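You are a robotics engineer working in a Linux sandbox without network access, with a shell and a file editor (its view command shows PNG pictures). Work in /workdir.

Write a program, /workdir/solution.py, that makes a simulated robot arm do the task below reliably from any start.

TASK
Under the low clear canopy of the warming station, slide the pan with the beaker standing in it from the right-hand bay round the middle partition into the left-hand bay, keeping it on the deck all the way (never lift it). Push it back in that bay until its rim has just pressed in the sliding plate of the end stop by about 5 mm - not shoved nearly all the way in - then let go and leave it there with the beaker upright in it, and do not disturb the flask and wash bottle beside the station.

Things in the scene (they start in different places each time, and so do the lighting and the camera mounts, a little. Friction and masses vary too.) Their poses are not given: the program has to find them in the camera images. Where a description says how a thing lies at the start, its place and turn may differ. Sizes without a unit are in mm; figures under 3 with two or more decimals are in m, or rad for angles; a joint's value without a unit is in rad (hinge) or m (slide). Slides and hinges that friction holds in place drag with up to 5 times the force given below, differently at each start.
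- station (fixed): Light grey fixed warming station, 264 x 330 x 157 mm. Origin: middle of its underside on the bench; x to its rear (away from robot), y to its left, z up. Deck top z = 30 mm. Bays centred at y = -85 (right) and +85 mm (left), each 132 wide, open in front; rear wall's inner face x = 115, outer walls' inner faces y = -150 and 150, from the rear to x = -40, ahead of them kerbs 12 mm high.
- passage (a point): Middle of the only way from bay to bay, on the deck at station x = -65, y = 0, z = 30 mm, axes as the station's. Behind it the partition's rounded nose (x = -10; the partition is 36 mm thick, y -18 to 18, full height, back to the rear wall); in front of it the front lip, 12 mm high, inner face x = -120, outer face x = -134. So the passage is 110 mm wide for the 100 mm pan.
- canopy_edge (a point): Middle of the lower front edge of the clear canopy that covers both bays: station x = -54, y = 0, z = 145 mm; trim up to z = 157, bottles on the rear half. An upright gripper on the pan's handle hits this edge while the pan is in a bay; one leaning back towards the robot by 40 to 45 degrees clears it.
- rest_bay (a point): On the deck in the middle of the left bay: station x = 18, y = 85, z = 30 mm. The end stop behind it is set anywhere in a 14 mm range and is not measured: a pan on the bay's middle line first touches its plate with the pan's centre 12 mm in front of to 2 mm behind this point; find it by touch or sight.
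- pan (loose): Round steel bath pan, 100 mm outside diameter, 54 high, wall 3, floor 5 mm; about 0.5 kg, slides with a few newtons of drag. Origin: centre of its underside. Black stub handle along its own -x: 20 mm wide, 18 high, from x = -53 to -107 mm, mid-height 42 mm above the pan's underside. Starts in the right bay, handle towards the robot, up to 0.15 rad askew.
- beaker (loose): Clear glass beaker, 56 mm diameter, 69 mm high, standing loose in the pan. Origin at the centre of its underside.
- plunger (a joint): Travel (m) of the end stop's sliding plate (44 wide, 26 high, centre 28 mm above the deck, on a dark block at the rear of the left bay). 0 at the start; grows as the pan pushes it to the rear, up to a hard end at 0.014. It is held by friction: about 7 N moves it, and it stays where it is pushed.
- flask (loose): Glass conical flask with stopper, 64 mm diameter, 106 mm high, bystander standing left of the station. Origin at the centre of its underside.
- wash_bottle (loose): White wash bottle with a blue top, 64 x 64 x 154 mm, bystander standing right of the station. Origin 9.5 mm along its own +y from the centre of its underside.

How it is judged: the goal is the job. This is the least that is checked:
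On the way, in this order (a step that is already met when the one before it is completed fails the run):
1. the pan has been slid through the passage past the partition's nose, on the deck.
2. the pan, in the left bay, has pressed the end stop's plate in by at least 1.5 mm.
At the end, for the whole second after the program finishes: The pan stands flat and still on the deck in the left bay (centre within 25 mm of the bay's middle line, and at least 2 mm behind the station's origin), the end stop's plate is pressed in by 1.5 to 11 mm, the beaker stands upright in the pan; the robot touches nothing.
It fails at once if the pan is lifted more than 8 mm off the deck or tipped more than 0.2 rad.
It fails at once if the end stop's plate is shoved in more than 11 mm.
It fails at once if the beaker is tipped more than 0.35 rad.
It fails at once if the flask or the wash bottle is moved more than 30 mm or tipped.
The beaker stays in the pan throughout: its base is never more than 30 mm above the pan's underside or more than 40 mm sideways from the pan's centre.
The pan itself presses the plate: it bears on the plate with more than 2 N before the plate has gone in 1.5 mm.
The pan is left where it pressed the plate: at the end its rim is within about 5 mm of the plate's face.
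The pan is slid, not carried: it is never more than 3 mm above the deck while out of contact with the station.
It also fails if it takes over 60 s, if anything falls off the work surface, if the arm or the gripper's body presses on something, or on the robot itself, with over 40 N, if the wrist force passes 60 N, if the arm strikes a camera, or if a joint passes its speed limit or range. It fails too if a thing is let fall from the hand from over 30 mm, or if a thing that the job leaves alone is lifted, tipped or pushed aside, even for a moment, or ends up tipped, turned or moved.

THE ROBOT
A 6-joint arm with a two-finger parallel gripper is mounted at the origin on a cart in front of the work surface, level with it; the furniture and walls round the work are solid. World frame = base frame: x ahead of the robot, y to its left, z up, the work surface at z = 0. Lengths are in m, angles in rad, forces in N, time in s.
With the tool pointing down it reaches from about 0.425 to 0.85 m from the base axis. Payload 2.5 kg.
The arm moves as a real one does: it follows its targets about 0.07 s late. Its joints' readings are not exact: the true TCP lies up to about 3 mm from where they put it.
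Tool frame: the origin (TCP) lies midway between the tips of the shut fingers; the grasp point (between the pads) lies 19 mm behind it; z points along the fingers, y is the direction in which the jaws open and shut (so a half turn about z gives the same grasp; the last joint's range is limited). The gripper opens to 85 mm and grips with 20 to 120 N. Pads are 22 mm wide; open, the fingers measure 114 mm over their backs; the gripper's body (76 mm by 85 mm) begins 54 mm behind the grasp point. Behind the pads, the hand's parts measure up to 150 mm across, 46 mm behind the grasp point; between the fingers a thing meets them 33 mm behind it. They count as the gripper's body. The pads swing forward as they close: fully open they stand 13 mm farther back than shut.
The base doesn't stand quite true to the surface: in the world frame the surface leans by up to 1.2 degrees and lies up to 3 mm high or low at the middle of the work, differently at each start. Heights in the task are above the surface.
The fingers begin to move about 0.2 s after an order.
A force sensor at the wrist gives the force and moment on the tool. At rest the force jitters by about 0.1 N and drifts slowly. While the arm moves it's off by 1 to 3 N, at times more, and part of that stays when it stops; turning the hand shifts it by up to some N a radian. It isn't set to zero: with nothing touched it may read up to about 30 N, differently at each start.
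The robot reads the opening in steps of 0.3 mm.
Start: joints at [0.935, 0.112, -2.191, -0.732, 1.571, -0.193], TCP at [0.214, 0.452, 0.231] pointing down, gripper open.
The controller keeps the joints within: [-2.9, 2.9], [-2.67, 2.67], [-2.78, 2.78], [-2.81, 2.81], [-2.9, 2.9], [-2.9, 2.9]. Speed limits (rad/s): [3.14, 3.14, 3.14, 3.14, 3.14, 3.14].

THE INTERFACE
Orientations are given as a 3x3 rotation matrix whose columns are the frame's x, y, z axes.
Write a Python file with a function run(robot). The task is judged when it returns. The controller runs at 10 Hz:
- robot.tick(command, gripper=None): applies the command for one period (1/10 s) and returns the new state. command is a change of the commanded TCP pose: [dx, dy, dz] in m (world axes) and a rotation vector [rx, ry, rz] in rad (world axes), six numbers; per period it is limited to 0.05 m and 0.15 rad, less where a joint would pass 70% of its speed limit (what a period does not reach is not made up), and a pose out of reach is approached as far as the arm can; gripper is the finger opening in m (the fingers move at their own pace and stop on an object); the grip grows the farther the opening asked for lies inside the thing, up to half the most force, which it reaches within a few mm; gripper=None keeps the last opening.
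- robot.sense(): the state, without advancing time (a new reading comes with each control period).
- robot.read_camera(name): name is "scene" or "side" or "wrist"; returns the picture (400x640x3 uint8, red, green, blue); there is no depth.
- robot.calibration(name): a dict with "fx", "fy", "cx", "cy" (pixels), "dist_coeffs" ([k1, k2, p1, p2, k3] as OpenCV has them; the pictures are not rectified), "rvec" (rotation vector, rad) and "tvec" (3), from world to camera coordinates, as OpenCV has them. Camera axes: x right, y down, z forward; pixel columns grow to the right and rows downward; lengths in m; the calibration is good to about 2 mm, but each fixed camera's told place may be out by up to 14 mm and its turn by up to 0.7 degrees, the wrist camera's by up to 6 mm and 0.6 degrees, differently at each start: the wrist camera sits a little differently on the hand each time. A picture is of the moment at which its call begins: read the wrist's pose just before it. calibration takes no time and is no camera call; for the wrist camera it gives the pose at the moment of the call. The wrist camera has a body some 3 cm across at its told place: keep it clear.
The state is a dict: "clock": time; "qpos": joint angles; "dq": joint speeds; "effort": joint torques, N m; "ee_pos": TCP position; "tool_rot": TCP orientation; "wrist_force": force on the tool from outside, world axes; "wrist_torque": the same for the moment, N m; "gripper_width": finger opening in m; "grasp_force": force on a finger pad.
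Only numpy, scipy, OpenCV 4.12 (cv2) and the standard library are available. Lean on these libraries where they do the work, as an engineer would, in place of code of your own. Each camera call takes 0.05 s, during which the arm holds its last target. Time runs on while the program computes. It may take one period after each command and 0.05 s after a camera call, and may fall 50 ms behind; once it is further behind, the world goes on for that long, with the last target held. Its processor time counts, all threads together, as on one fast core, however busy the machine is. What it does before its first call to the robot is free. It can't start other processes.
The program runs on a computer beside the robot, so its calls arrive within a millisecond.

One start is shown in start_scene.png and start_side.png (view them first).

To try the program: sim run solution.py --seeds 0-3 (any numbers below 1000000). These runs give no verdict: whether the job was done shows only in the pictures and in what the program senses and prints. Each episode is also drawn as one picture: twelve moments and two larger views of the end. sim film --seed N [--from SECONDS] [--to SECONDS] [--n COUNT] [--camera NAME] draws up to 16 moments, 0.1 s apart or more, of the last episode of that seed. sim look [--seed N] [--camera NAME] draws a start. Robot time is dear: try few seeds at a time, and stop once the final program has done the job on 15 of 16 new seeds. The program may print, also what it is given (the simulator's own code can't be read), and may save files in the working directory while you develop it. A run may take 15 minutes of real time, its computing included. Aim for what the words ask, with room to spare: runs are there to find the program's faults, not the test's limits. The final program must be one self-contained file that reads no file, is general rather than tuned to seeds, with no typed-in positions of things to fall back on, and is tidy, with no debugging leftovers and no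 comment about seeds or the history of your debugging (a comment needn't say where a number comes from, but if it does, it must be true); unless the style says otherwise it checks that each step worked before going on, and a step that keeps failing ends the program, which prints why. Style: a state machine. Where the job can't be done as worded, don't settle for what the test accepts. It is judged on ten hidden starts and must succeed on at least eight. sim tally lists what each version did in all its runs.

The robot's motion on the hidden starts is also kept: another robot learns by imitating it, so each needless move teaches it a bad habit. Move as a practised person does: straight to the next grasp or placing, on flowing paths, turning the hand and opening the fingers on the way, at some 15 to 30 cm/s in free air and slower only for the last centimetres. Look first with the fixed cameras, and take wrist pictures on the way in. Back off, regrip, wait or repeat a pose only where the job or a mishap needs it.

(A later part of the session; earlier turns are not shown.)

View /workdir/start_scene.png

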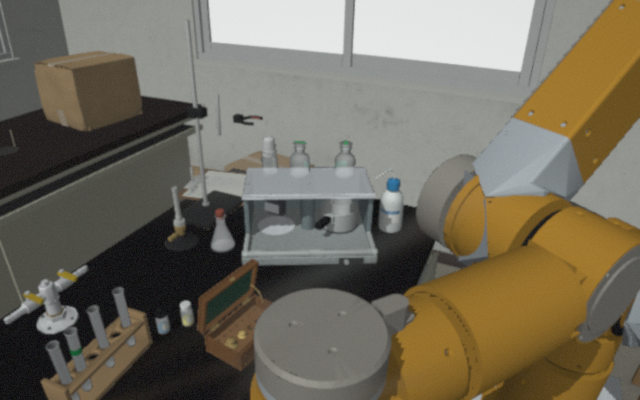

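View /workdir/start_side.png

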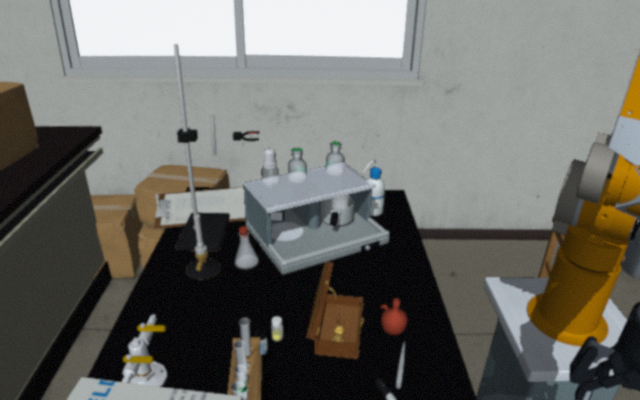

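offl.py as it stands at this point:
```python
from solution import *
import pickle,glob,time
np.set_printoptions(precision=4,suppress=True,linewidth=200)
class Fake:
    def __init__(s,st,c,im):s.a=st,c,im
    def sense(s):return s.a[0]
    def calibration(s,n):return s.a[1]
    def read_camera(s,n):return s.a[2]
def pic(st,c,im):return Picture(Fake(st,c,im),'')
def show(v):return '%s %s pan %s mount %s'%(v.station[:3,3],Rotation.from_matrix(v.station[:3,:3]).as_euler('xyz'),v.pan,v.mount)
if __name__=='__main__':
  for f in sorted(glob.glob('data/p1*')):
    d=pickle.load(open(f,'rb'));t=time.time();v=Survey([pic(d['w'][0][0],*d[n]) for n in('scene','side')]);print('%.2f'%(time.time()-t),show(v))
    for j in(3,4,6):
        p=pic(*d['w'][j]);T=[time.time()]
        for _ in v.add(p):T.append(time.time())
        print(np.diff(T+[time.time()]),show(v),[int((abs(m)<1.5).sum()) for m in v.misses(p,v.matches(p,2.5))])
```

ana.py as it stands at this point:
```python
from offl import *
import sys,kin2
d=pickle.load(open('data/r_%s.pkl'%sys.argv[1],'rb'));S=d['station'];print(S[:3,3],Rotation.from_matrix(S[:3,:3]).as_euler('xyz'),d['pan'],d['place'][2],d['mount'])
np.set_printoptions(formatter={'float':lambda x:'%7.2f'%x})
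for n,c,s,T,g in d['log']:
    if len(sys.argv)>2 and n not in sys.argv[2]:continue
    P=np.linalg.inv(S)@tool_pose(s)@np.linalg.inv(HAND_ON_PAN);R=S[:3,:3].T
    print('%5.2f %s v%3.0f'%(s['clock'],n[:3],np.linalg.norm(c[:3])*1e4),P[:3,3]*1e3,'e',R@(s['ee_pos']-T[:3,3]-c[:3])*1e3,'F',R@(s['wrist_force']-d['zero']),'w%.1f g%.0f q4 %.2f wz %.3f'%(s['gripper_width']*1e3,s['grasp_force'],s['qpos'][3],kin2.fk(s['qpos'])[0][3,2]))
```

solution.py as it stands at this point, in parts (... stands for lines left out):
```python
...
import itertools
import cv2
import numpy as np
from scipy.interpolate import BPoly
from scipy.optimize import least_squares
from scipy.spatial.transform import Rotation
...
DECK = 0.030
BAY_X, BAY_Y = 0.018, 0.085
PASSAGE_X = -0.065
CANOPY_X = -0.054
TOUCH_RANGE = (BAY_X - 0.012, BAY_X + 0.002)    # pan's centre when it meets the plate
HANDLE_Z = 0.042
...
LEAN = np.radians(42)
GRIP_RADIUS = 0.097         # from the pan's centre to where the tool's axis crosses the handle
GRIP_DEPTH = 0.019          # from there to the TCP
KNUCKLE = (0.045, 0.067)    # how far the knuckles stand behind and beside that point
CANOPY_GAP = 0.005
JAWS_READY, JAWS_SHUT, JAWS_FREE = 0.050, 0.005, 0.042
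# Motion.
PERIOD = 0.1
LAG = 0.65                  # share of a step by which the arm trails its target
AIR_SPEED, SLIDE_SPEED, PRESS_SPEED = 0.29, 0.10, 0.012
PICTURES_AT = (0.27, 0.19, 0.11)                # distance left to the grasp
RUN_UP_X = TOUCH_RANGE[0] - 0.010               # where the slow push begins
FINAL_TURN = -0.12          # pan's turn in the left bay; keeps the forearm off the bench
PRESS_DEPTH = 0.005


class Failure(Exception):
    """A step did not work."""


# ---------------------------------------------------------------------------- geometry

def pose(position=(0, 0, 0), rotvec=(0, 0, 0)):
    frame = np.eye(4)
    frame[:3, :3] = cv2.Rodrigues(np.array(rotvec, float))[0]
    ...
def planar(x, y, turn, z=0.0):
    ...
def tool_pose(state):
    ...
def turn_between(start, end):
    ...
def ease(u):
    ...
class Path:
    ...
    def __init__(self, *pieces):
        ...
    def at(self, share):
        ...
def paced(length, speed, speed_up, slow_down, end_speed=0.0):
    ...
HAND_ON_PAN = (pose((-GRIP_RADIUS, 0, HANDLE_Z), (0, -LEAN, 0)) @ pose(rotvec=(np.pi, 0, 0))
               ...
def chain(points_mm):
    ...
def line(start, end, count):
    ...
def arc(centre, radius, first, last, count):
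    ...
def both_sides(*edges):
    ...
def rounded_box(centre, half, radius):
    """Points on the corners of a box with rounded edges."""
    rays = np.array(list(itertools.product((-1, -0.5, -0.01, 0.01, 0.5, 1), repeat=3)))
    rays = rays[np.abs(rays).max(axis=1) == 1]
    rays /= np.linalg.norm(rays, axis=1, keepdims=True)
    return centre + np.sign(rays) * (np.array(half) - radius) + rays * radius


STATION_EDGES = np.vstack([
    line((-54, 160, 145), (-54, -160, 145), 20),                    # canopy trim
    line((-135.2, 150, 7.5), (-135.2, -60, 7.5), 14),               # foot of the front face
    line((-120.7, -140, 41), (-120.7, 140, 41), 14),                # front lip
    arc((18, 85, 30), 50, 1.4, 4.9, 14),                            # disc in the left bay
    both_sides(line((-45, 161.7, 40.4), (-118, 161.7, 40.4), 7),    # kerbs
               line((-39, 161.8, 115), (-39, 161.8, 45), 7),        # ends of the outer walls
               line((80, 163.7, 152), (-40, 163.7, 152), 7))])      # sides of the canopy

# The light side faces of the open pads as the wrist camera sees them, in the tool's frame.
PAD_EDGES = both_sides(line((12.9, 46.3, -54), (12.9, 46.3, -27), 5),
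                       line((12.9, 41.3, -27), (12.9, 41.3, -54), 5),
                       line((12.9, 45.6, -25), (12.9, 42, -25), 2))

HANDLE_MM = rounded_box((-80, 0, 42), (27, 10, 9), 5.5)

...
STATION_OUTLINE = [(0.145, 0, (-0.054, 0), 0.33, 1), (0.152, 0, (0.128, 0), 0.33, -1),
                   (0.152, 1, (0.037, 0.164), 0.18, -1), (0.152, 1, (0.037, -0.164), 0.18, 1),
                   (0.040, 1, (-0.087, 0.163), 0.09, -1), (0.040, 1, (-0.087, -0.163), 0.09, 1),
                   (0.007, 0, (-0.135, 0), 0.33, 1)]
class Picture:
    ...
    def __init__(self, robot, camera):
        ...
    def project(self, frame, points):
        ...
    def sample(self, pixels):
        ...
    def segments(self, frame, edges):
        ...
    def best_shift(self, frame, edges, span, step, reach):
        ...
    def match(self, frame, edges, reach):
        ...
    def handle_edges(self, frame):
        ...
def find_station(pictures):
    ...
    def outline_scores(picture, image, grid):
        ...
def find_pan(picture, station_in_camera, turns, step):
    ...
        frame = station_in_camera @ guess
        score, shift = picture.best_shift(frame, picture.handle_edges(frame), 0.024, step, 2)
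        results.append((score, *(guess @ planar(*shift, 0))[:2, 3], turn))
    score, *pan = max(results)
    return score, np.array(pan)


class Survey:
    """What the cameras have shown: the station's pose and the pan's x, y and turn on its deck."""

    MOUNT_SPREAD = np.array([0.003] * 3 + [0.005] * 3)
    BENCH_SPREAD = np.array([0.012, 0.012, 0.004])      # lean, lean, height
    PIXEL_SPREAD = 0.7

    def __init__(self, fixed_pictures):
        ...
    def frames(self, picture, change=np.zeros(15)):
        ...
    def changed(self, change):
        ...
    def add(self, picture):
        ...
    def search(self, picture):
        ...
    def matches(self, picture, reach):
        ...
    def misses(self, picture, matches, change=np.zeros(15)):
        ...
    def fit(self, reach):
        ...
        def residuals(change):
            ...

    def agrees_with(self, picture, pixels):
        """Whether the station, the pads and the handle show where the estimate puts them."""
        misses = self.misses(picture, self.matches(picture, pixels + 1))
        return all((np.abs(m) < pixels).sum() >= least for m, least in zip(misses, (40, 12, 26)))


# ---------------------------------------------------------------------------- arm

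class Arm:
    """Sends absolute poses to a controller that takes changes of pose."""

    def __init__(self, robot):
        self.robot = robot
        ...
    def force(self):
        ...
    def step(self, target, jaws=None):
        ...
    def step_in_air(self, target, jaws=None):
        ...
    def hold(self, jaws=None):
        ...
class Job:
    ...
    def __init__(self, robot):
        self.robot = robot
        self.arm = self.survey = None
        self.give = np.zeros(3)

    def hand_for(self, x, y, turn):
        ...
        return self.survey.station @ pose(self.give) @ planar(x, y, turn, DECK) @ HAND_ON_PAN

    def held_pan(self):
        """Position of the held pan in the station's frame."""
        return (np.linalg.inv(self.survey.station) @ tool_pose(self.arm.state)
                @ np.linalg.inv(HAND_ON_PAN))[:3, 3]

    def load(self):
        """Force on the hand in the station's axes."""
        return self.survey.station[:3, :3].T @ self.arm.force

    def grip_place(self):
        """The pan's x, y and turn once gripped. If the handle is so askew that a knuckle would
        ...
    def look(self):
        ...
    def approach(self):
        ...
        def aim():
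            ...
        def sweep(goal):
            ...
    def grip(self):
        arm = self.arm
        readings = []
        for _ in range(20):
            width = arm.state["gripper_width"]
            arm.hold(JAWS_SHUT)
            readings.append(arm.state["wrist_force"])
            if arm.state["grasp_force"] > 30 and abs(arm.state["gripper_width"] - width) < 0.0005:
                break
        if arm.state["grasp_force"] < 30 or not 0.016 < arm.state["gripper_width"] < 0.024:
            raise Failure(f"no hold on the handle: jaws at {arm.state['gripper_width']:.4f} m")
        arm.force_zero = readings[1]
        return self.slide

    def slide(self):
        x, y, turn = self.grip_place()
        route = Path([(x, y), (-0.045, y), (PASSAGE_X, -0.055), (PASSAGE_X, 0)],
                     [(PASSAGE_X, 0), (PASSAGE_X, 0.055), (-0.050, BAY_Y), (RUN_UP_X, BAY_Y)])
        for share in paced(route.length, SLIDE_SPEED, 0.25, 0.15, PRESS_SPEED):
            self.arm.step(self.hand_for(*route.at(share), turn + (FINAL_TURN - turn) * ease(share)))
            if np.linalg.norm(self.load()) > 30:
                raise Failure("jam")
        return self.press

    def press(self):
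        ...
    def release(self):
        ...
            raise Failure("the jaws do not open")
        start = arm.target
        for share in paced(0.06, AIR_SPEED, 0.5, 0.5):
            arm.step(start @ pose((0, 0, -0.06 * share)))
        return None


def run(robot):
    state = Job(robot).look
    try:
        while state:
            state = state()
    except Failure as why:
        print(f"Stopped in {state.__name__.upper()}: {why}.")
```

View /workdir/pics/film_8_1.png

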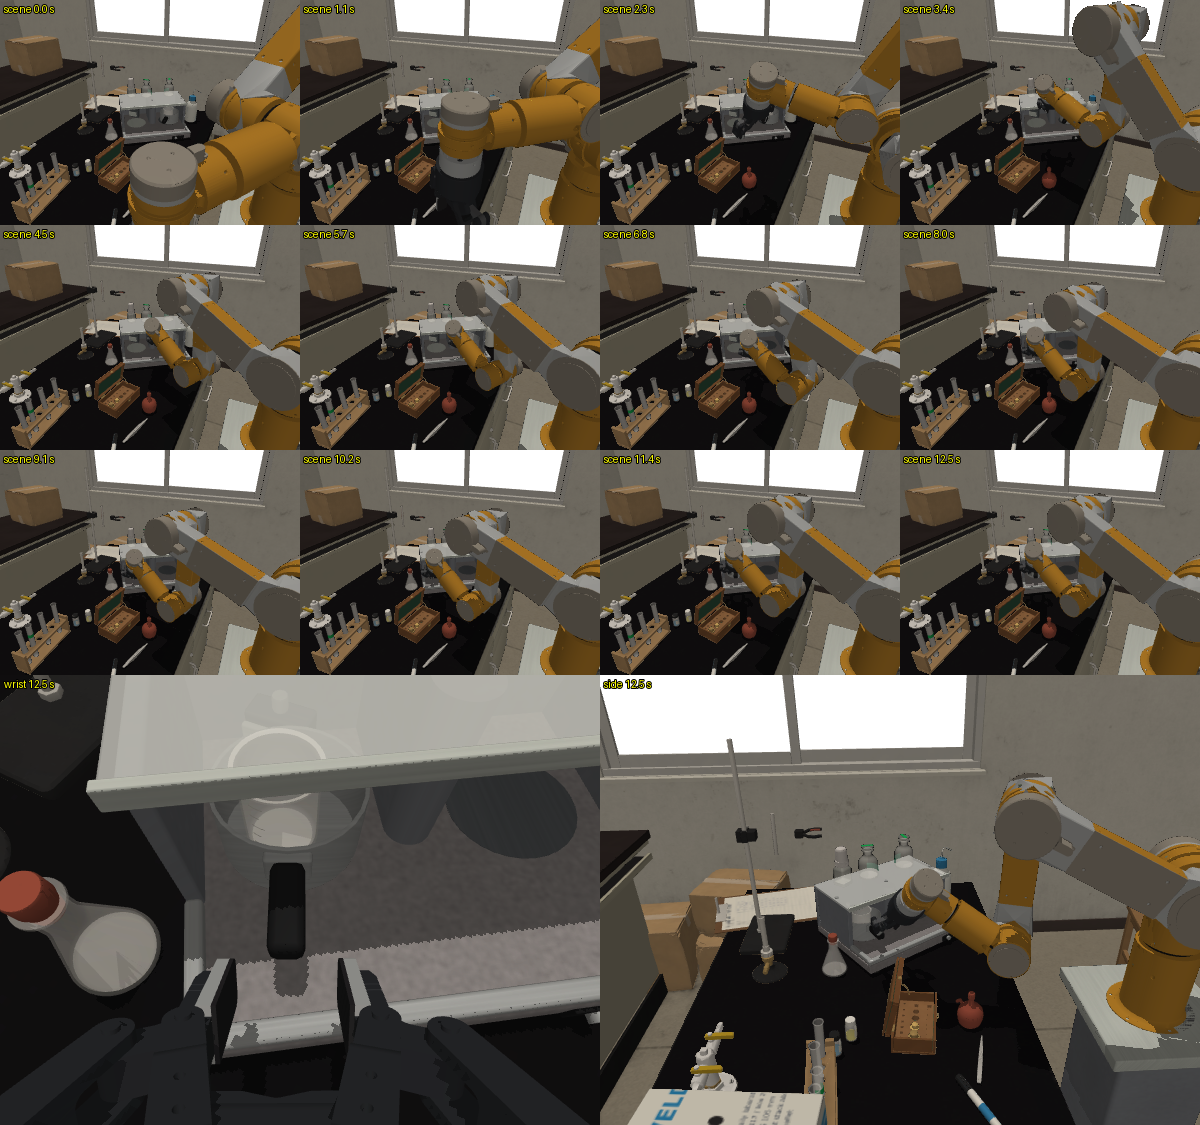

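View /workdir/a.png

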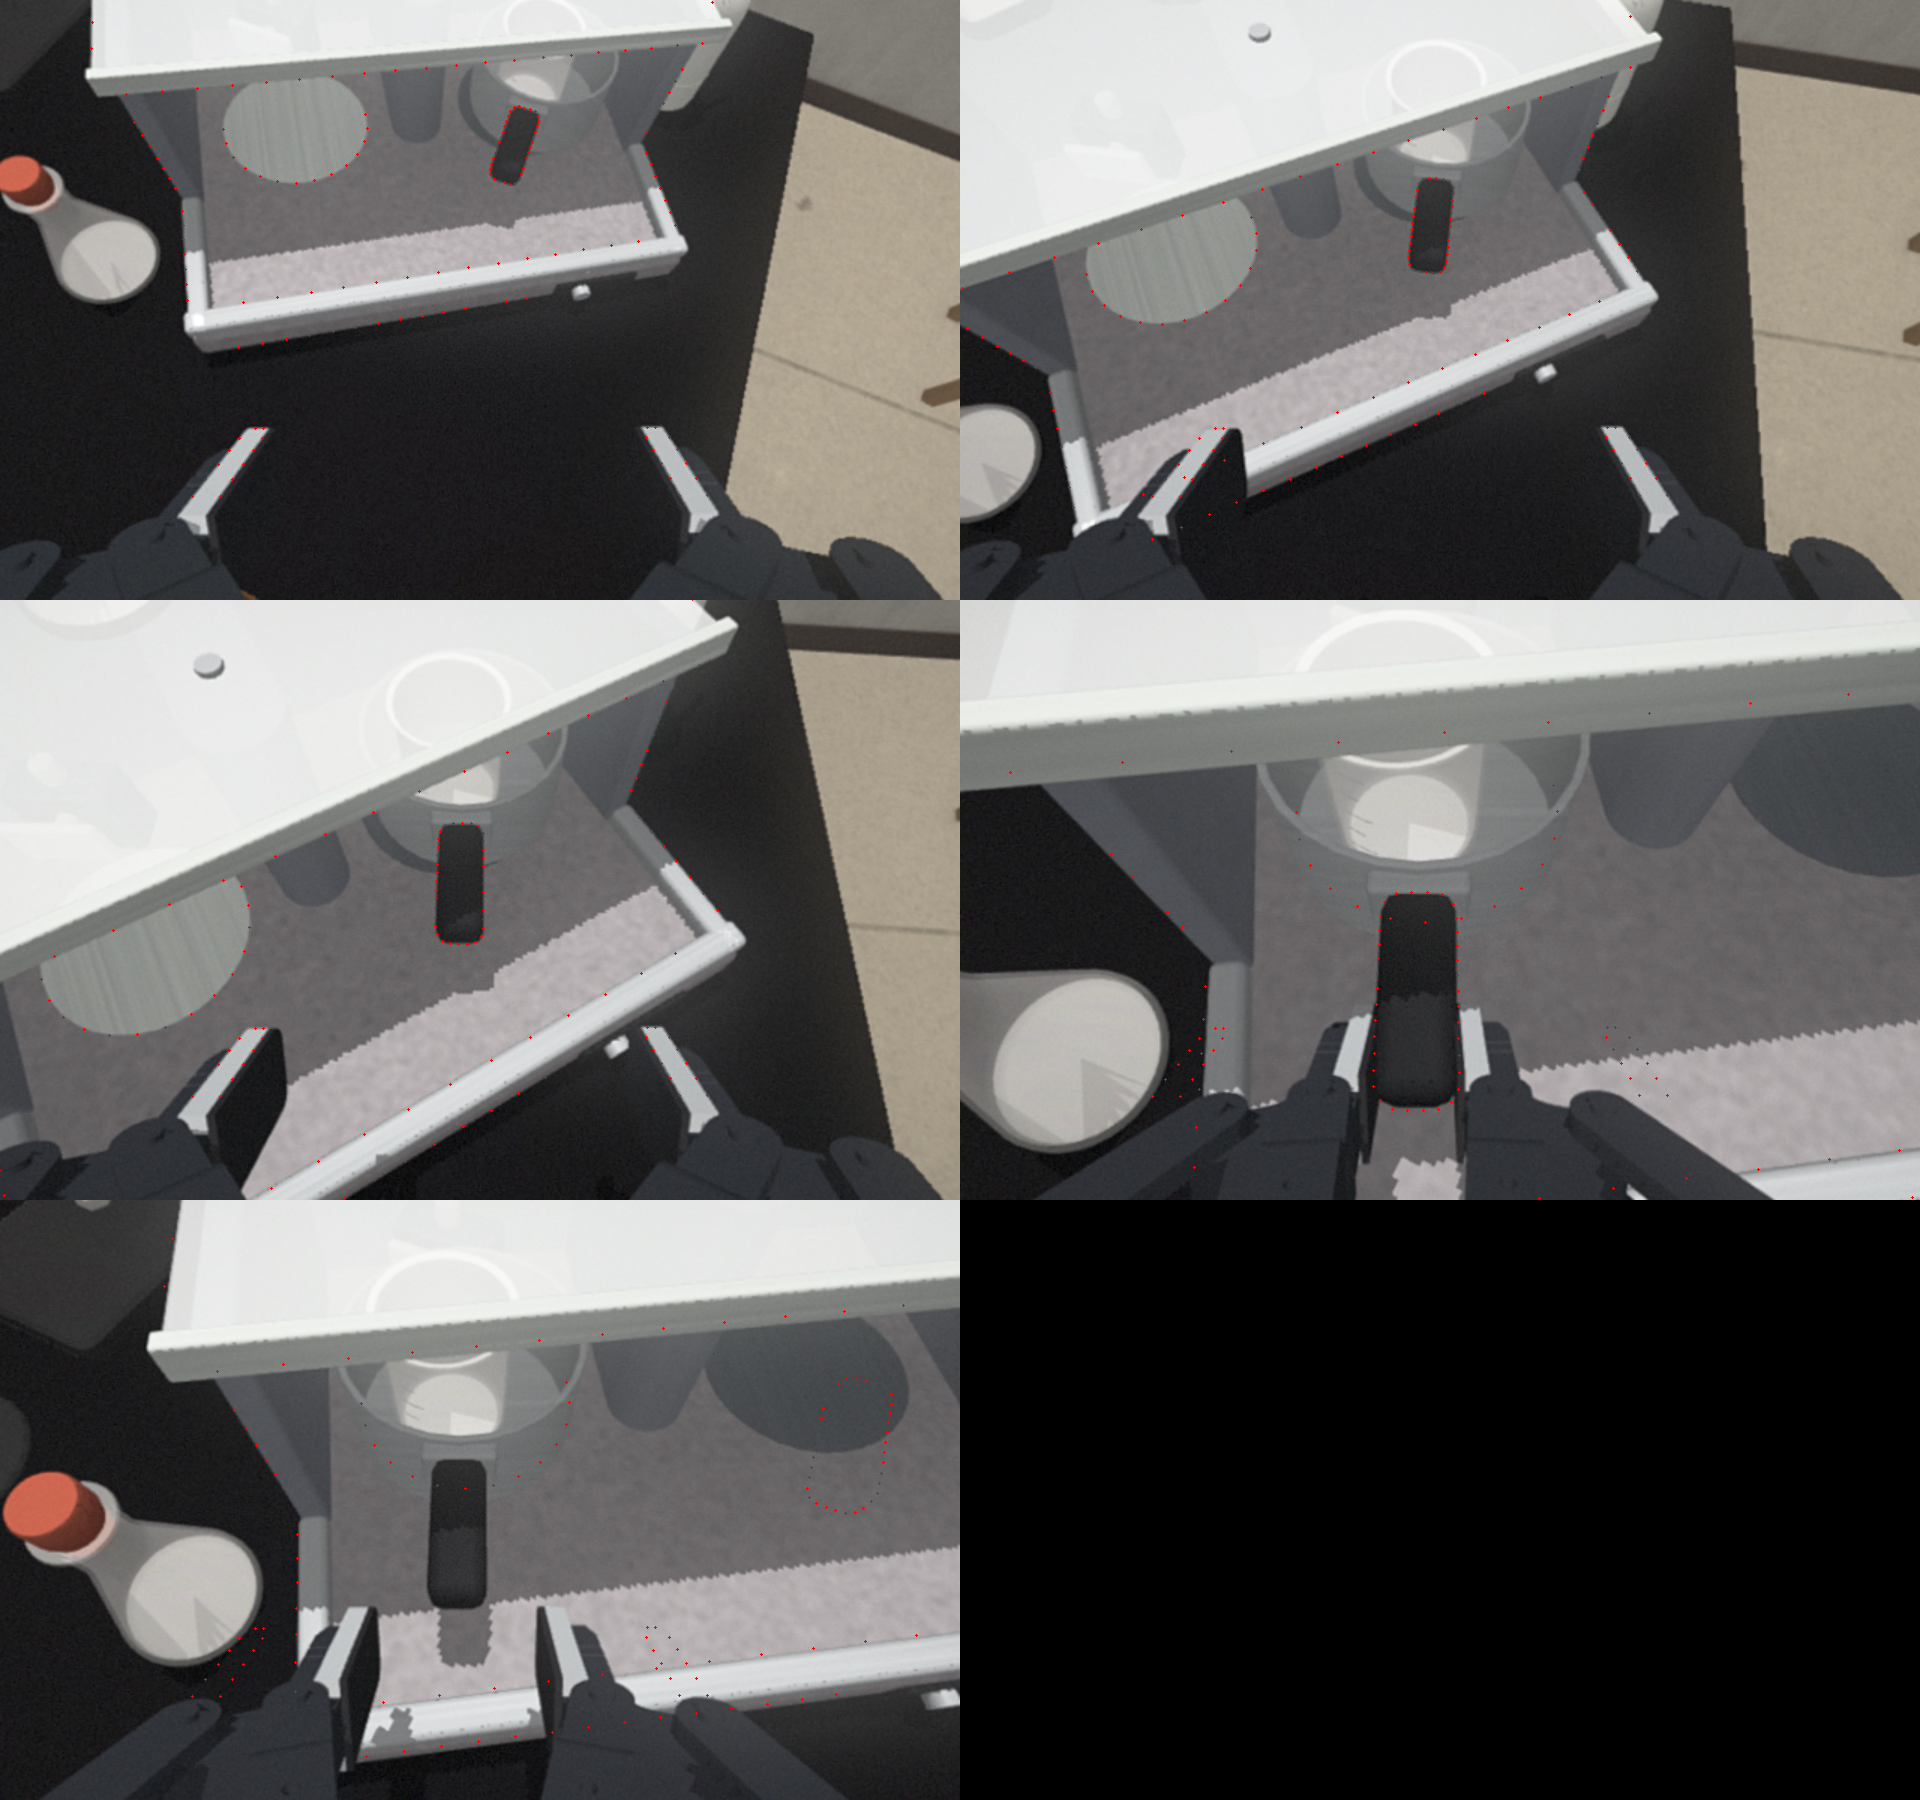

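```bash
cd /workdir; python3 - <<'E'
s=open('solution.py').read()
def rep(a,b):
    global s
    assert s.count(a)==1,a
    s=s.replace(a,b)
def between(a,b,new): rep(s[s.index(a):s.index(b)],new)
rep('''PRESS_DEPTH = 0.005
''','''FIX_AT = 0.22               # share of the slide after which a picture lines up the passage

# Touch.
PRESS_DEPTH = 0.005
DECK_FORCE = 3.0            # the hand leans this hard on the pan so that it stays down
TOUCH_FORCE = 3.5           # rise over the drag that means the plate is met
RUB_FORCE = 6.0             # push across the route that means the pan rubs on something
JAM_FORCE, MOST_FORCE = 25.0, 50.0
YIELD = 0.00005             # m per period by which the hand gives way to each N
FLEX = 0.00003              # m per N of give in arm and grip that the joints do not show
''')
between("STATION_EDGES = ","# The light side",'''FRAME_EDGES = np.vstack([
    line((-54, 160, 145), (-54, -160, 145), 24),                    # canopy trim
    line((-135.2, 150, 7.5), (-135.2, -60, 7.5), 14),               # foot of the front face
    line((-120.7, -140, 41), (-120.7, 140, 41), 18),                # front lip
    both_sides(line((-45, 161.7, 40.4), (-118, 161.7, 40.4), 7),    # kerbs
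               line((-39, 161.8, 115), (-39, 161.8, 45), 7),        # ends of the outer walls
               line((80, 163.7, 152), (-40, 163.7, 152), 7))])      # sides of the canopy
STATION_EDGES = np.vstack([FRAME_EDGES, arc((18, 85, 30), 50, 1.4, 4.9, 14)])   # left bay's disc

''')
between("class Survey:","# ---------------------------------------------------------------------------- arm",'''def misses(picture, frame, match):
    """Pixels between the model's edges and those matched to them."""
    points, found, normals = match
    return ((picture.project(frame, points) - found) * normals).sum(axis=1)


def fit(sightings, values, prior, reach):
    """Match edges within reach, then adjust the values to bring the models onto them.

    A sighting is a picture, a model's edges, and a function from the values to the model's pose
    in camera coordinates. prior gives the values' departures from what is expected, in sigmas.
    """
    matched = [(picture, frame, picture.match(frame(values), edges, reach))
               for picture, edges, frame in sightings]

    def residuals(trial):
        miss = np.concatenate([misses(p, frame(trial), match) for p, frame, match in matched])
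        miss = miss / np.sqrt(1 + (2 * miss / reach) ** 2)      # wrong edges lose their pull
        return np.r_[miss / PIXEL_SIGMA, prior(trial)]

    return least_squares(residuals, values, max_nfev=4).x


def hits(sightings, values, pixels):
    """For each sighting, the number of segments with an edge this near."""
    return np.array([len(picture.match(frame(values), edges, pixels)[0])
                     for picture, edges, frame in sightings])


class Survey:
    """What the cameras have shown.

    values: the station's x, y, z, two leans and turn; the correction to the wrist camera's told
    place and turn; the pan's x, y and turn on the deck at the start.
    """

    def __init__(self, fixed_pictures):
        stations = find_station(fixed_pictures)
        pans = [find_pan(p, p.view @ s, np.arange(-0.9, 0.91, 0.1), 0.003)
                for p, s in zip(fixed_pictures, stations)]
        station = np.mean(stations, axis=0)
        self.values = np.r_[station[:3, 3], turn_between(np.eye(4), station), np.zeros(6),
                            max(pans, key=lambda found: found[0])[1]]
        self.pictures = []

    @staticmethod
    def station_from(values):
        return pose(values[:3], (0, 0, values[5])) @ pose(rotvec=(values[3], values[4], 0))

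    @staticmethod
    def view_from(values, picture):
        return pose(values[6:9], values[9:12]) @ picture.view

    @property
    def station(self):
        return self.station_from(self.values)

    @property
    def pan(self):
        return self.values[12:]

    def sightings(self, picture):
        """The station, the open pads and the handle in a wrist picture taken on the way in."""
        def station(values):
            return self.view_from(values, picture) @ self.station_from(values)

        def tool(values):
            return self.view_from(values, picture) @ picture.tool

        def pan(values):
            return station(values) @ planar(*values[12:], DECK)

        return [(picture, STATION_EDGES, station), (picture, PAD_EDGES, tool),
                (picture, picture.handle_edges(pan(self.values)), pan)]

    def agrees_with(self, picture, pixels):
        return (hits(self.sightings(picture), self.values, pixels) >= (40, 12, 26)).all()

    def add(self, picture):
        """Take in a wrist picture. Yields between pieces of work so that the arm keeps moving."""
        self.pictures.append(picture)
        if len(self.pictures) == 1 or not self.agrees_with(picture, 4):
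            self.search(picture)
            yield
            self.refine(8, 5)
        self.refine(4, 2)

    def search(self, picture):
        """Bring the pads, the station and the pan to within a few pixels."""
        values = self.values
        tool = picture.view @ picture.tool
        pads = PAD_EDGES @ tool[:3, :3].T + tool[:3, 3]
        values[6:12] = *picture.best_shift(np.eye(4), pads, 0.009, 0.0006, 3)[1], 0, 0, 0, 0
        view = self.view_from(values, picture)
        trials = [(*picture.best_shift(view @ self.station @ planar(0, 0, turn), STATION_EDGES,
                                       0.064, 0.004, 4), turn) for turn in np.linspace(-0.09, 0.09, 7)]
        _, shift, turn = max(trials, key=lambda trial: trial[0])
        values[5] += turn
        values[:2] += self.station[:2, :2] @ shift
        values[12:] = find_pan(picture, view @ self.station, np.arange(-0.96, 1, 0.06), 0.002)[1]

    def refine(self, *reaches):
        """Adjust the station, the mount and the pan together to all wrist pictures."""
        def prior(values):
            return np.r_[values[2:5] / BENCH_SIGMA, values[6:12] / MOUNT_SIGMA]

        for reach in reaches:
            sightings = [s for picture in self.pictures for s in self.sightings(picture)]
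            self.values = fit(sightings, self.values, prior, reach)

    def sight_held_pan(self, picture, station_edges):
        """The held pan's x, y on the deck, from the station and the handle in one picture and so
        free of the joints' errors. None if the picture does not show them well."""
        view = self.view_from(self.values, picture)

        def station(offsets):
            return view @ self.station @ pose(offsets[:3], offsets[3:6])

        def pan(offsets):
            return view @ picture.tool @ np.linalg.inv(HAND_ON_PAN) @ planar(*offsets[6:], 0)

        offsets = np.zeros(8)
        offsets[:2] = picture.best_shift(station(offsets), station_edges, 0.008, 0.001, 4)[1]
        handle = picture.handle_edges(pan(offsets))
        handle = handle[handle[:, 0, 0] > -0.075]       # the part clear of the pads
        sightings = [(picture, station_edges, station), (picture, handle, pan)]
        for reach in (8, 4, 2):
            offsets = fit(sightings, offsets, lambda trial: trial / DRIFT_SIGMA, reach)
        if (hits(sightings, offsets, 1.5) < (18, 10)).any():
            return None
        return (np.linalg.inv(station(offsets)) @ pan(offsets))[:2, 3]


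''')
rep('''

class Failure''','''
# Expected errors, for weighting the fits.
PIXEL_SIGMA = 0.7
BENCH_SIGMA = np.array([0.004, 0.012, 0.012])                       # height, leans
MOUNT_SIGMA = np.array([0.003] * 3 + [0.005] * 3)                   # wrist camera's place, turn
DRIFT_SIGMA = np.array([0.003, 0.003, 0.001] + [0.003] * 3 + [0.002] * 2)   # hand, pan in hand


class Failure''')
between("    def slide(self):","def run(robot)",'''    def drag(self, x, y, turn, jaws=None):
        """One period of moving the held pan, keeping it lightly pressed on the deck."""
        self.give[2] += YIELD * np.clip(self.load()[2] - DECK_FORCE, -6, 6)
        self.give = np.clip(self.give, -0.004, 0.004)
        self.arm.step(self.hand_for(x, y, turn), jaws)

    def correct_by_sight(self, station_edges):
        """Update the drift from a wrist picture. Returns by how much it changed."""
        felt = self.held_pan()
        seen = self.survey.sight_held_pan(Picture(self.robot, "wrist"), station_edges)
        return np.zeros(2) if seen is None else seen - felt

    def slide(self):
        """Out of the right bay, round the nose and into the left bay in one curve."""
        x, y, turn = self.grip_place()
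        route = Path([(x, y), (-0.045, y), (PASSAGE_X, -0.055), (PASSAGE_X, 0)],
                     [(PASSAGE_X, 0), (PASSAGE_X, 0.055), (-0.050, BAY_Y), (RUN_UP_X, BAY_Y)])
        drift = None
        for share in paced(route.length, SLIDE_SPEED, 0.25, 0.15, PRESS_SPEED):
            ahead = route.at(share) - route.at(share - 0.01)
            across = np.array([-ahead[1], ahead[0], 0]) / np.linalg.norm(ahead)
            rub = self.load() @ across
            self.give += 2 * YIELD * (rub - np.clip(rub, -RUB_FORCE, RUB_FORCE)) * across
            self.drag(*route.at(share), turn + (FINAL_TURN - turn) * ease(share))
            self.check_hold(JAM_FORCE)
            if drift is not None:
                self.drift += 0.4 * (drift - self.drift)
            elif share > FIX_AT:
                drift = self.correct_by_sight(STATION_EDGES)
        if np.linalg.norm(self.held_pan() - (RUN_UP_X, BAY_Y)) > 0.01:
            raise Failure("the pan has not reached the left bay")
        return self.press

    def press(self):
        """Push until the force steps up at the plate, then on by the depth asked for."""
        x, stride = RUN_UP_X, PRESS_SPEED * PERIOD
        drags = [-self.load()[0]]
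        place, touch = self.held_pan()[0], None
        while touch is None or place + (LAG + 0.5) * stride < touch + PRESS_DEPTH:
            x += stride
            self.drag(x, BAY_Y, FINAL_TURN)
            self.check_hold(MOST_FORCE)
            push = -self.load()[0] - np.median(drags[-7:])
            before, place = place, self.held_pan()[0] - FLEX * push
            if push < TOUCH_FORCE:
                touch = None
                drags.append(-self.load()[0])
                if x > TOUCH_RANGE[1] + 0.007:
                    raise Failure("the plate was not felt where it can be")
            elif touch is None:
                touch = (before + place) / 2
        self.touch = touch
        return self.release

    def release(self):
        arm = self.arm
        for _ in range(15):
            arm.hold(JAWS_FREE)
            if arm.state["gripper_width"] > 0.03:
                break
        else:
            raise Failure("the jaws do not open")
        start = arm.target
        for share in paced(0.06, AIR_SPEED, 0.5, 0.5):
            arm.step(start @ pose((0, 0, -0.06 * share)))
        return None


''')
between("        self.give = np.zeros(3)","    def load(self)",'''        self.give = np.zeros(3)     # how far the hand has yielded to forces
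        self.drift = np.zeros(2)    # where the pan is seen, less where the joints put it

    def hand_for(self, x, y, turn):
        """Pose of the hand that holds the pan at this place on the deck."""
        pan = planar(*((x, y) - self.drift), turn, DECK)
        return self.survey.station @ pose(self.give) @ pan @ HAND_ON_PAN

    def held_pan(self):
        """The held pan's x, y on the deck, going by the joints."""
        pan = tool_pose(self.arm.state) @ np.linalg.inv(HAND_ON_PAN)
        return (np.linalg.inv(self.survey.station) @ pan)[:2, 3] + self.drift

    def check_hold(self, most_force):
        state = self.arm.state
        if state["grasp_force"] < 20 or not 0.016 < state["gripper_width"] < 0.025:
            raise Failure(f"no hold on the handle: jaws at {state['gripper_width'] * 1000:.1f} mm")
        if np.linalg.norm(self.arm.force) > most_force:
            raise Failure(f"the pan is stuck: {np.linalg.norm(self.arm.force):.0f} N on the hand")

''')
between('''        if arm.state["grasp_force"] < 30 or''',"        return self.slide",'''        arm.force_zero = readings[1]        # the arm has settled, the jaws have not yet moved
        self.check_hold(JAM_FORCE)
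''')
open('solution.py','w').write(s)
h=open('harness.txt').read()
h=h.replace(";return st\n","\n        if DENSE and (s.name=='slide' and len(s.log)%3==0 or s.name in('press','grip') and st['grasp_force']>30):s.read_camera('wrist')\n        return st\n").replace("import pickle as","DENSE=True\nimport pickle as").replace("mount=v.mount","mount=v.values[6:12],values=v.values,drift=job.drift,touch=getattr(job,'touch',None)")
open('harness.txt','w').write(h)
E
sed -i 's/v.mount)/v.values[6:12])/' offl.py
cat > dr.py <<'E'
from offl import *
import sys
np.set_printoptions(formatter={'float':lambda x:'%7.2f'%x})
for tag in sys.argv[1:]:
  d=pickle.load(open('data/r_%s.pkl'%tag,'rb'));v=Survey.__new__(Survey);v.values=d['values'];S=v.station;print(tag,d['values']*1000,d['place'][2],'drift',d['drift']*1e3,'touch',d['touch'])
  G={round(l[2]['clock'],2):l[4] for l in d['log']}
  for n,st,a in d['pics']:
    if n!='wrist' or st not in('grip','slide','press'):continue
    p=pic(*a);P=(np.linalg.inv(S)@p.tool@np.linalg.inv(HAND_ON_PAN))[:3,3];q=v.sight_held_pan(p,STATION_EDGES if P[1]<0 else FRAME_EDGES)
    print(st[:3],P*1e3,None if q is None else (q-P[:2])*1e3,'F',S[:3,:3].T@(a[0]['wrist_force']-d['zero']),G.get(round(a[0]['clock'],2),np.zeros(0))*1e3)
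E
cat solution.py harness.txt > dev.py; sim run dev.py --seeds 0-3 | tee out.txt; python3 dr.py $(grep -o 'tag.*' out.txt | cut -c5-)
```

```text
seed 0: ran (14.19 s, 0.34 s of it while the program computed)
  peaks (forces smoothed over 0.04 s; joint_speed as a share of its limit): {'wrist_N': 19.55, 'joint_speed': 0.35}
  printed:
    tag 0.3550
seed 1: ran (13.41 s, 0.31 s of it while the program computed)
  peaks (forces smoothed over 0.04 s; joint_speed as a share of its limit): {'wrist_N': 19.7, 'joint_speed': 0.28}
  printed:
    tag 0.3941
seed 2: ran (13.87 s, 0.33 s of it while the program computed)
  peaks (forces smoothed over 0.04 s; joint_speed as a share of its limit): {'wrist_N': 20.62, 'joint_speed': 0.37}
  printed:
    tag 0.3542
seed 3: ran (12.98 s, 0.33 s of it while the program computed)
  peaks (forces smoothed over 0.04 s; joint_speed as a share of its limit): {'wrist_N': 18.46, 'joint_speed': 0.34}
  printed:
    tag 0.3644
seed 0 drawn, picture: /workdir/pics/film_12_0.png
seed 1 drawn, picture: /workdir/pics/film_12_1.png
seed 2 drawn, picture: /workdir/pics/film_12_2.png
seed 3 drawn, picture: /workdir/pics/film_12_3.png
4 run
0.3550 [ 557.56 -339.62    5.35   10.94    2.30 -1204.00    2.77    1.24   -0.52  -10.77   -1.79   -4.19   16.04  -76.83 -682.32] -0.6316198978592613 drift [  -0.79    1.13] touch 0.008929580552867605
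gri [  16.84  -76.94   30.47] [  -1.71    1.41] F [   0.20    0.32    1.01] [   0.00    0.00    0.00]
gri [  16.85  -76.92   30.49] [  -1.71    1.43] F [  -0.48    0.35    1.43] [   0.00    0.00    0.00]
sli [  16.86  -76.92   30.49] [  -1.72    1.41] F [  -0.58    0.68    1.87] [   0.00    0.00   -0.08]
sli [   3.36  -77.19   30.40] [  -1.67    1.19] F [   2.99   -0.06    3.85] [   0.00    0.00   -0.02]
sli [ -25.87  -71.50   30.42] [  -1.13    1.16] F [   2.36   -0.86    4.88] [   0.00    0.00    0.11]
sli [ -34.58  -67.88   30.63] [  -0.79    1.13] F [   4.43   -1.76    2.45] [   0.00    0.00    0.21]
sli [ -50.30  -54.99   30.59] [  -0.28    0.98] F [   0.38   -0.47    1.70] [   0.00    0.00    0.02]
sli [ -61.33  -29.75   30.42] [   0.33    1.00] F [   0.43   -1.03    5.24] [   0.00    0.00    0.07]
sli [ -63.77   -0.06   30.29] [   0.39    1.46] F [   0.34   -1.28    4.36] [   0.00    0.00    0.41]
sli [ -61.77   29.61   30.19] [   0.59    1.03] F [   0.13   -0.76    3.88] [   0.00    0.00    0.58]
sli [ -53.29   58.03   30.12] [   1.27    1.59] F [  -0.16   -1.07    2.95] [   0.00    0.00    0.73]
sli [ -32.61   78.30   30.03] [   0.62    1.19] F [  -0.67    1.16    2.84] [   0.00    0.00    0.72]
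sli [ -11.20   83.01   29.99] [   0.10    0.96] F [  -0.19    1.62   -1.34] [   0.00    0.00    0.48]
pre [  -2.29   83.66   30.04] [  -0.36    0.71] F [  -0.52    1.68   -0.26] [   0.00    0.00   -0.15]
pre [  -1.15   83.72   30.06] [  -0.27    0.75] F [  -0.84    1.55    0.26] [   0.00    0.00   -0.32]
pre [   0.13   83.76   30.05] [  -0.24    0.70] F [  -1.27    1.94    0.93] [   0.00    0.00   -0.45]
pre [   1.42   83.72   30.04] [  -0.05    0.82] F [  -1.43    1.60    1.64] [   0.00    0.00   -0.56]
pre [   2.69   83.67   30.00] [  -0.27    0.65] F [  -1.09    2.01    2.39] [   0.00    0.00   -0.63]
pre [   3.91   83.64   29.96] [  -0.32    0.68] F [  -1.70    1.69    2.95] [   0.00    0.00   -0.66]
pre [   5.11   83.64   29.92] [  -0.34    0.65] F [  -1.85    1.78    3.44] [   0.00    0.00   -0.66]
pre [   6.29   83.62   29.87] [  -0.34    0.58] F [  -1.77    1.81    4.11] [   0.00    0.00   -0.64]
pre [   7.47   83.60   29.83] [  -0.29    0.59] F [  -2.14    1.64    4.61] [   0.00    0.00   -0.58]
pre [   8.64   83.61   29.82] [  -0.34    0.53] F [  -1.97    1.90    4.57] [   0.00    0.00   -0.50]
pre [   9.74   83.63   29.79] [  -0.42    0.48] F [  -3.72    1.57    5.81] [   0.00    0.00   -0.42]
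pre [  10.02   84.08   29.75] [  -0.50    0.38] F [ -11.02   -0.24    8.83] [   0.00    0.00   -0.28]
pre [  10.24   84.70   29.63] [  -0.49    0.23] F [ -15.80   -1.15    9.73] [   0.00    0.00    0.01]
pre [  10.89   85.36   29.58] [   0.60    1.01] F [ -16.88   -0.34    9.60] [   0.00    0.00    0.31]
pre [  11.75   85.76   29.59] [   0.89    1.30] F [ -17.19   -0.03    9.31] [   0.00    0.00    0.61]
pre [  12.72   85.97   29.58] [   1.06    1.40] F [ -17.11    0.42    8.48] [   0.00    0.00    0.91]
pre [  13.74   86.04   29.53] [   0.81    1.23] F [ -16.90    0.73    7.42] [   0.00    0.00    1.18]
pre [  14.84   86.02   29.50] None F [ -17.24    0.93    7.66] [   0.00    0.00    1.41]
0.3941 [ 571.14 -352.91    1.66   -9.42    1.54 -981.26   -3.21    0.29   -0.09  -10.99    1.05   -3.13   16.13  -93.44 -525.06] -0.5250585691653163 drift [   0.23    0.82] touch 0.002016252031220769
gri [  15.66  -93.36   30.34] [   0.11    0.56] F [  -0.04   -0.29    0.97] [   0.00    0.00    0.00]
gri [  15.66  -93.35   30.34] [   0.09    0.56] F [  -0.06   -0.31    0.84] [   0.00    0.00    0.00]
sli [  15.64  -93.36   30.34] [   0.11    0.57] F [   1.25   -0.30   -0.11] [   0.00    0.00   -0.11]
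sli [   2.16  -93.07   30.36] [   0.09    0.75] F [   2.34   -0.90    1.69] [   0.00    0.00   -0.52]
sli [ -26.06  -85.08   30.21] [   0.06    0.93] F [   2.27   -0.70    3.98] [   0.00    0.00   -0.60]
sli [ -34.27  -80.31   30.30] [   0.23    0.82] F [   4.52   -2.54    3.06] [   0.00    0.00   -0.55]
sli [ -48.82  -66.00   30.15] [   0.47    0.81] F [   0.70   -1.36    5.48] [   0.00    0.00   -0.54]
sli [ -61.82  -39.95   30.04] [   0.79    0.90] F [   0.73   -3.73    5.13] [   0.00    0.00   -0.24]
sli [ -66.35  -10.44   30.07] [   0.92    1.38] F [   1.19   -3.58    4.08] [   0.00    0.00    0.09]
sli [ -65.11   19.65   30.04] [   1.16    0.94] F [   0.51   -3.59    3.23] [   0.00    0.00    0.27]
sli [ -59.20   48.99   29.98] [   1.50    1.16] F [  -0.28   -2.42    4.14] [   0.00    0.00    0.40]
sli [ -43.21   74.21   29.93] [   1.77    1.34] F [  -1.78   -2.84    3.52] [   0.00    0.00    0.50]
sli [ -19.20   83.43   29.90] [   1.59    1.10] F [  -0.88   -1.97    1.61] [   0.00    0.00    0.50]
sli [  -6.03   84.18   29.91] [   1.08    0.86] F [  -0.49   -1.77    0.96] [   0.00    0.00    0.31]
pre [  -4.50   84.17   29.93] [   1.08    0.86] F [  -0.88   -1.92    1.82] [   0.00    0.00    0.20]
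pre [  -3.32   84.29   29.94] [   1.09    0.84] F [  -1.01   -1.67    1.66] [   0.00    0.00    0.14]
pre [  -2.06   84.31   29.95] [   1.01    0.83] F [  -1.15   -1.68    1.48] [   0.00    0.00    0.08]
pre [  -0.80   84.28   29.95] [   1.05    0.83] F [  -1.21   -1.67    1.96] [   0.00    0.00    0.00]
pre [   0.45   84.24   29.96] [   1.10    0.83] F [  -1.06   -1.63    2.39] [   0.00    0.00   -0.05]
pre [   1.67   84.22   29.96] [   1.15    0.85] F [  -1.15   -1.77    2.29] [   0.00    0.00   -0.08]
pre [   2.21   84.58   29.94] [   1.16    0.74] F [ -11.29   -2.99    6.11] [   0.00    0.00   -0.12]
pre [   2.59   85.05   29.94] [   1.08    0.62] F [ -16.77   -4.01    8.41] [   0.00    0.00    0.04]
pre [   3.58   85.34   29.89] [   1.05    0.60] F [ -16.87   -3.40    8.20] [   0.00    0.00    0.31]
pre [   4.62   85.47   29.86] [   0.92    0.50] F [ -16.78   -3.02    8.15] [   0.00    0.00    0.57]
pre [   5.70   85.51   29.82] [   0.94    0.51] F [ -17.17   -3.08    8.17] [   0.00    0.00    0.83]
pre [   6.78   85.50   29.79] [   0.92    0.45] F [ -17.30   -2.98    7.97] [   0.00    0.00    1.09]
0.3542 [ 586.97 -340.79    2.26   16.17    3.57 -1180.65    1.10    2.02    2.38   -7.59    7.63   11.28   10.99  -82.32 -647.17] -0.6471675147693287 drift [  -0.48    1.49] touch 0.0069429053392068354
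gri [  11.76  -82.45   30.57] [  -1.03    2.19] F [  -0.08    0.31    0.64] [   0.00    0.00    0.00]
gri [  11.76  -82.44   30.56] [  -1.41    2.66] F [  -0.81    0.59    1.16] [   0.00    0.00    0.00]
sli [  11.77  -82.44   30.56] [  -1.22    2.43] F [  -0.72    0.82    1.09] [   0.00    0.00   -0.09]
sli [  -1.49  -82.60   30.50] [  -0.49    1.71] F [   2.21   -0.37    3.62] [   0.00    0.00   -0.12]
sli [ -30.06  -74.95   30.50] [  -0.41    1.44] F [   1.47   -0.90    4.64] [   0.00    0.00   -0.02]
sli [ -38.21  -70.23   30.66] [  -0.48    1.49] F [   3.84   -2.08    2.14] [   0.00    0.00    0.06]
sli [ -52.27  -55.18   30.60] [  -0.39    1.14] F [   0.37   -0.17    1.14] [   0.00    0.00   -0.09]
sli [ -61.73  -29.60   30.43] [  -0.31    1.17] F [   0.90   -2.21    5.77] [   0.00    0.00   -0.13]
sli [ -63.99   -0.03   30.28] [  -0.27    1.49] F [   1.24   -2.90    5.71] [   0.00    0.00    0.14]
sli [ -62.08   29.57   30.16] [  -0.34    0.79] F [   0.40   -2.49    4.58] [   0.00    0.00    0.42]
sli [ -53.53   57.92   30.08] [  -0.33    1.07] F [  -0.43   -2.93    3.65] [   0.00    0.00    0.57]
sli [ -32.85   78.08   30.01] [  -0.42    1.28] F [  -1.17   -0.92    1.51] [   0.00    0.00    0.64]
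sli [ -11.34   82.65   30.01] [  -0.84    1.21] F [  -0.50   -0.23   -0.66] [   0.00    0.00    0.25]
pre [  -2.55   83.27   30.05] [  -0.88    1.19] F [  -0.54   -0.87   -0.34] [   0.00    0.00   -0.31]
pre [  -1.43   83.34   30.05] [  -0.83    1.25] F [  -1.12   -0.71    0.23] [   0.00    0.00   -0.48]
pre [  -0.14   83.38   30.04] [  -0.89    1.24] F [  -1.14   -0.51    0.91] [   0.00    0.00   -0.61]
pre [   1.15   83.33   30.01] [  -0.84    1.20] F [  -1.32   -0.55    1.63] [   0.00    0.00   -0.72]
pre [   2.41   83.29   29.97] [  -0.86    1.14] F [  -1.40   -1.01    2.49] [   0.00    0.00   -0.79]
pre [   3.63   83.26   29.93] [  -0.88    1.20] F [  -1.49   -0.84    2.92] [   0.00    0.00   -0.81]
pre [   4.82   83.25   29.89] [  -0.90    1.16] F [  -1.65   -1.01    3.45] [   0.00    0.00   -0.82]
pre [   6.01   83.25   29.86] [  -0.95    1.11] F [  -1.78   -0.85    4.01] [   0.00    0.00   -0.79]
pre [   7.19   83.24   29.82] [  -0.93    1.12] F [  -1.85   -0.80    4.26] [   0.00    0.00   -0.74]
pre [   7.87   83.51   29.78] [  -0.96    1.06] F [  -7.84   -2.47    6.90] [   0.00    0.00   -0.68]
pre [   8.11   84.02   29.76] [  -0.98    0.91] F [ -14.88   -4.07    9.25] [   0.00    0.00   -0.49]
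pre [   8.53   84.62   29.66] [  -0.98    0.87] F [ -17.30   -3.70    9.69] [   0.00    0.00   -0.19]
pre [   9.31   85.09   29.64] [  -1.01    0.87] F [ -17.38   -3.35    9.54] [   0.00    0.00    0.11]
pre [  10.25   85.39   29.64] [  -1.07    0.86] F [ -17.79   -2.66    9.19] [   0.00    0.00    0.41]
pre [  11.25   85.54   29.63] [  -0.01    1.56] F [ -17.83   -2.50    8.67] [   0.00    0.00    0.71]
pre [  12.31   85.58   29.62] [   0.01    1.62] F [ -17.92   -2.29    8.21] [   0.00    0.00    1.00]
0.3644 [ 536.54 -326.60   -0.73   22.35  -10.29 -1072.73    1.15   -1.77   -2.18  -10.81   -1.33   -1.52   19.57  -91.93 -529.53] -0.5295310282150991 drift [   0.30    0.53] touch -0.0013304640530064343
gri [  19.09  -92.54   29.29] None F [  -0.05    0.22    0.61] [   0.00    0.00    0.00]
gri [  19.10  -92.55   29.29] None F [  -0.78    1.03    2.03] [   0.00    0.00    0.00]
sli [  17.68  -93.36   29.29] None F [   1.76   -0.05    0.96] [   0.00    0.00   -0.14]
sli [  -2.74  -91.27   29.29] [   0.55    0.33] F [   1.95   -0.32    1.99] [   0.00    0.00   -0.36]
sli [ -30.28  -81.88   29.20] [  -0.00    0.59] F [   2.59   -1.10    4.13] [   0.00    0.00   -0.47]
sli [ -37.82  -76.81   29.25] [   0.30    0.53] F [   3.81   -2.75    2.74] [   0.00    0.00   -0.42]
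sli [ -51.24  -62.00   29.16] [   0.81    0.55] F [   0.65   -1.05    5.33] [   0.00    0.00   -0.38]
sli [ -62.88  -36.02   29.14] [   1.80    0.40] F [   0.92   -1.70    4.99] [   0.00    0.00   -0.09]
sli [ -66.08   -6.59   29.23] [   1.62    1.02] F [   0.78   -1.61    3.98] [   0.00    0.00    0.09]
sli [ -64.67   22.25   29.24] [   1.74    0.76] F [  -0.35   -1.50    4.29] [   0.00    0.00    0.22]
sli [ -58.36   50.17   29.19] [   2.18    1.27] F [  -0.86   -2.60    6.62] [   0.00    0.00    0.56]
sli [ -42.78   74.65   29.16] [   2.03    1.34] F [  -1.71   -0.95    6.43] [   0.00    0.00    1.20]
sli [ -19.27   83.28   29.19] [   1.94    1.10] F [  -0.56    0.42    0.89] [   0.00    0.00    1.40]
sli [  -6.21   83.54   29.40] [   1.73    1.07] F [  -0.71    0.79   -1.16] [   0.00    0.00    0.99]
pre [  -4.67   83.55   29.43] [   1.59    0.92] F [  -0.98    0.01   -0.83] [   0.00    0.00    0.79]
pre [  -3.45   83.67   29.45] [   1.34    0.79] F [  -0.98   -0.27   -0.76] [   0.00    0.00    0.59]
pre [  -2.14   83.71   29.45] [   1.34    0.78] F [  -1.01   -0.14   -0.45] [   0.00    0.00    0.41]
pre [  -1.02   83.80   29.41] [   1.26    0.72] F [  -4.51   -0.49    0.98] [   0.00    0.00    0.23]
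pre [  -0.69   84.31   29.39] [   1.20    0.59] F [ -14.39   -2.07    5.31] [   0.00    0.00    0.13]
pre [  -0.07   84.81   29.36] [   1.18    0.53] F [ -16.69   -2.29    6.63] [   0.00    0.00    0.25]
pre [   0.91   85.12   29.33] [   1.15    0.51] F [ -17.25   -1.39    6.30] [   0.00    0.00    0.43]
pre [   1.99   85.23   29.31] [   1.02    0.49] F [ -16.89   -1.36    6.43] [   0.00    0.00    0.59]
pre [   3.10   85.26   29.29] [   0.98    0.45] F [ -17.40   -1.16    6.30] [   0.00    0.00    0.77]
```

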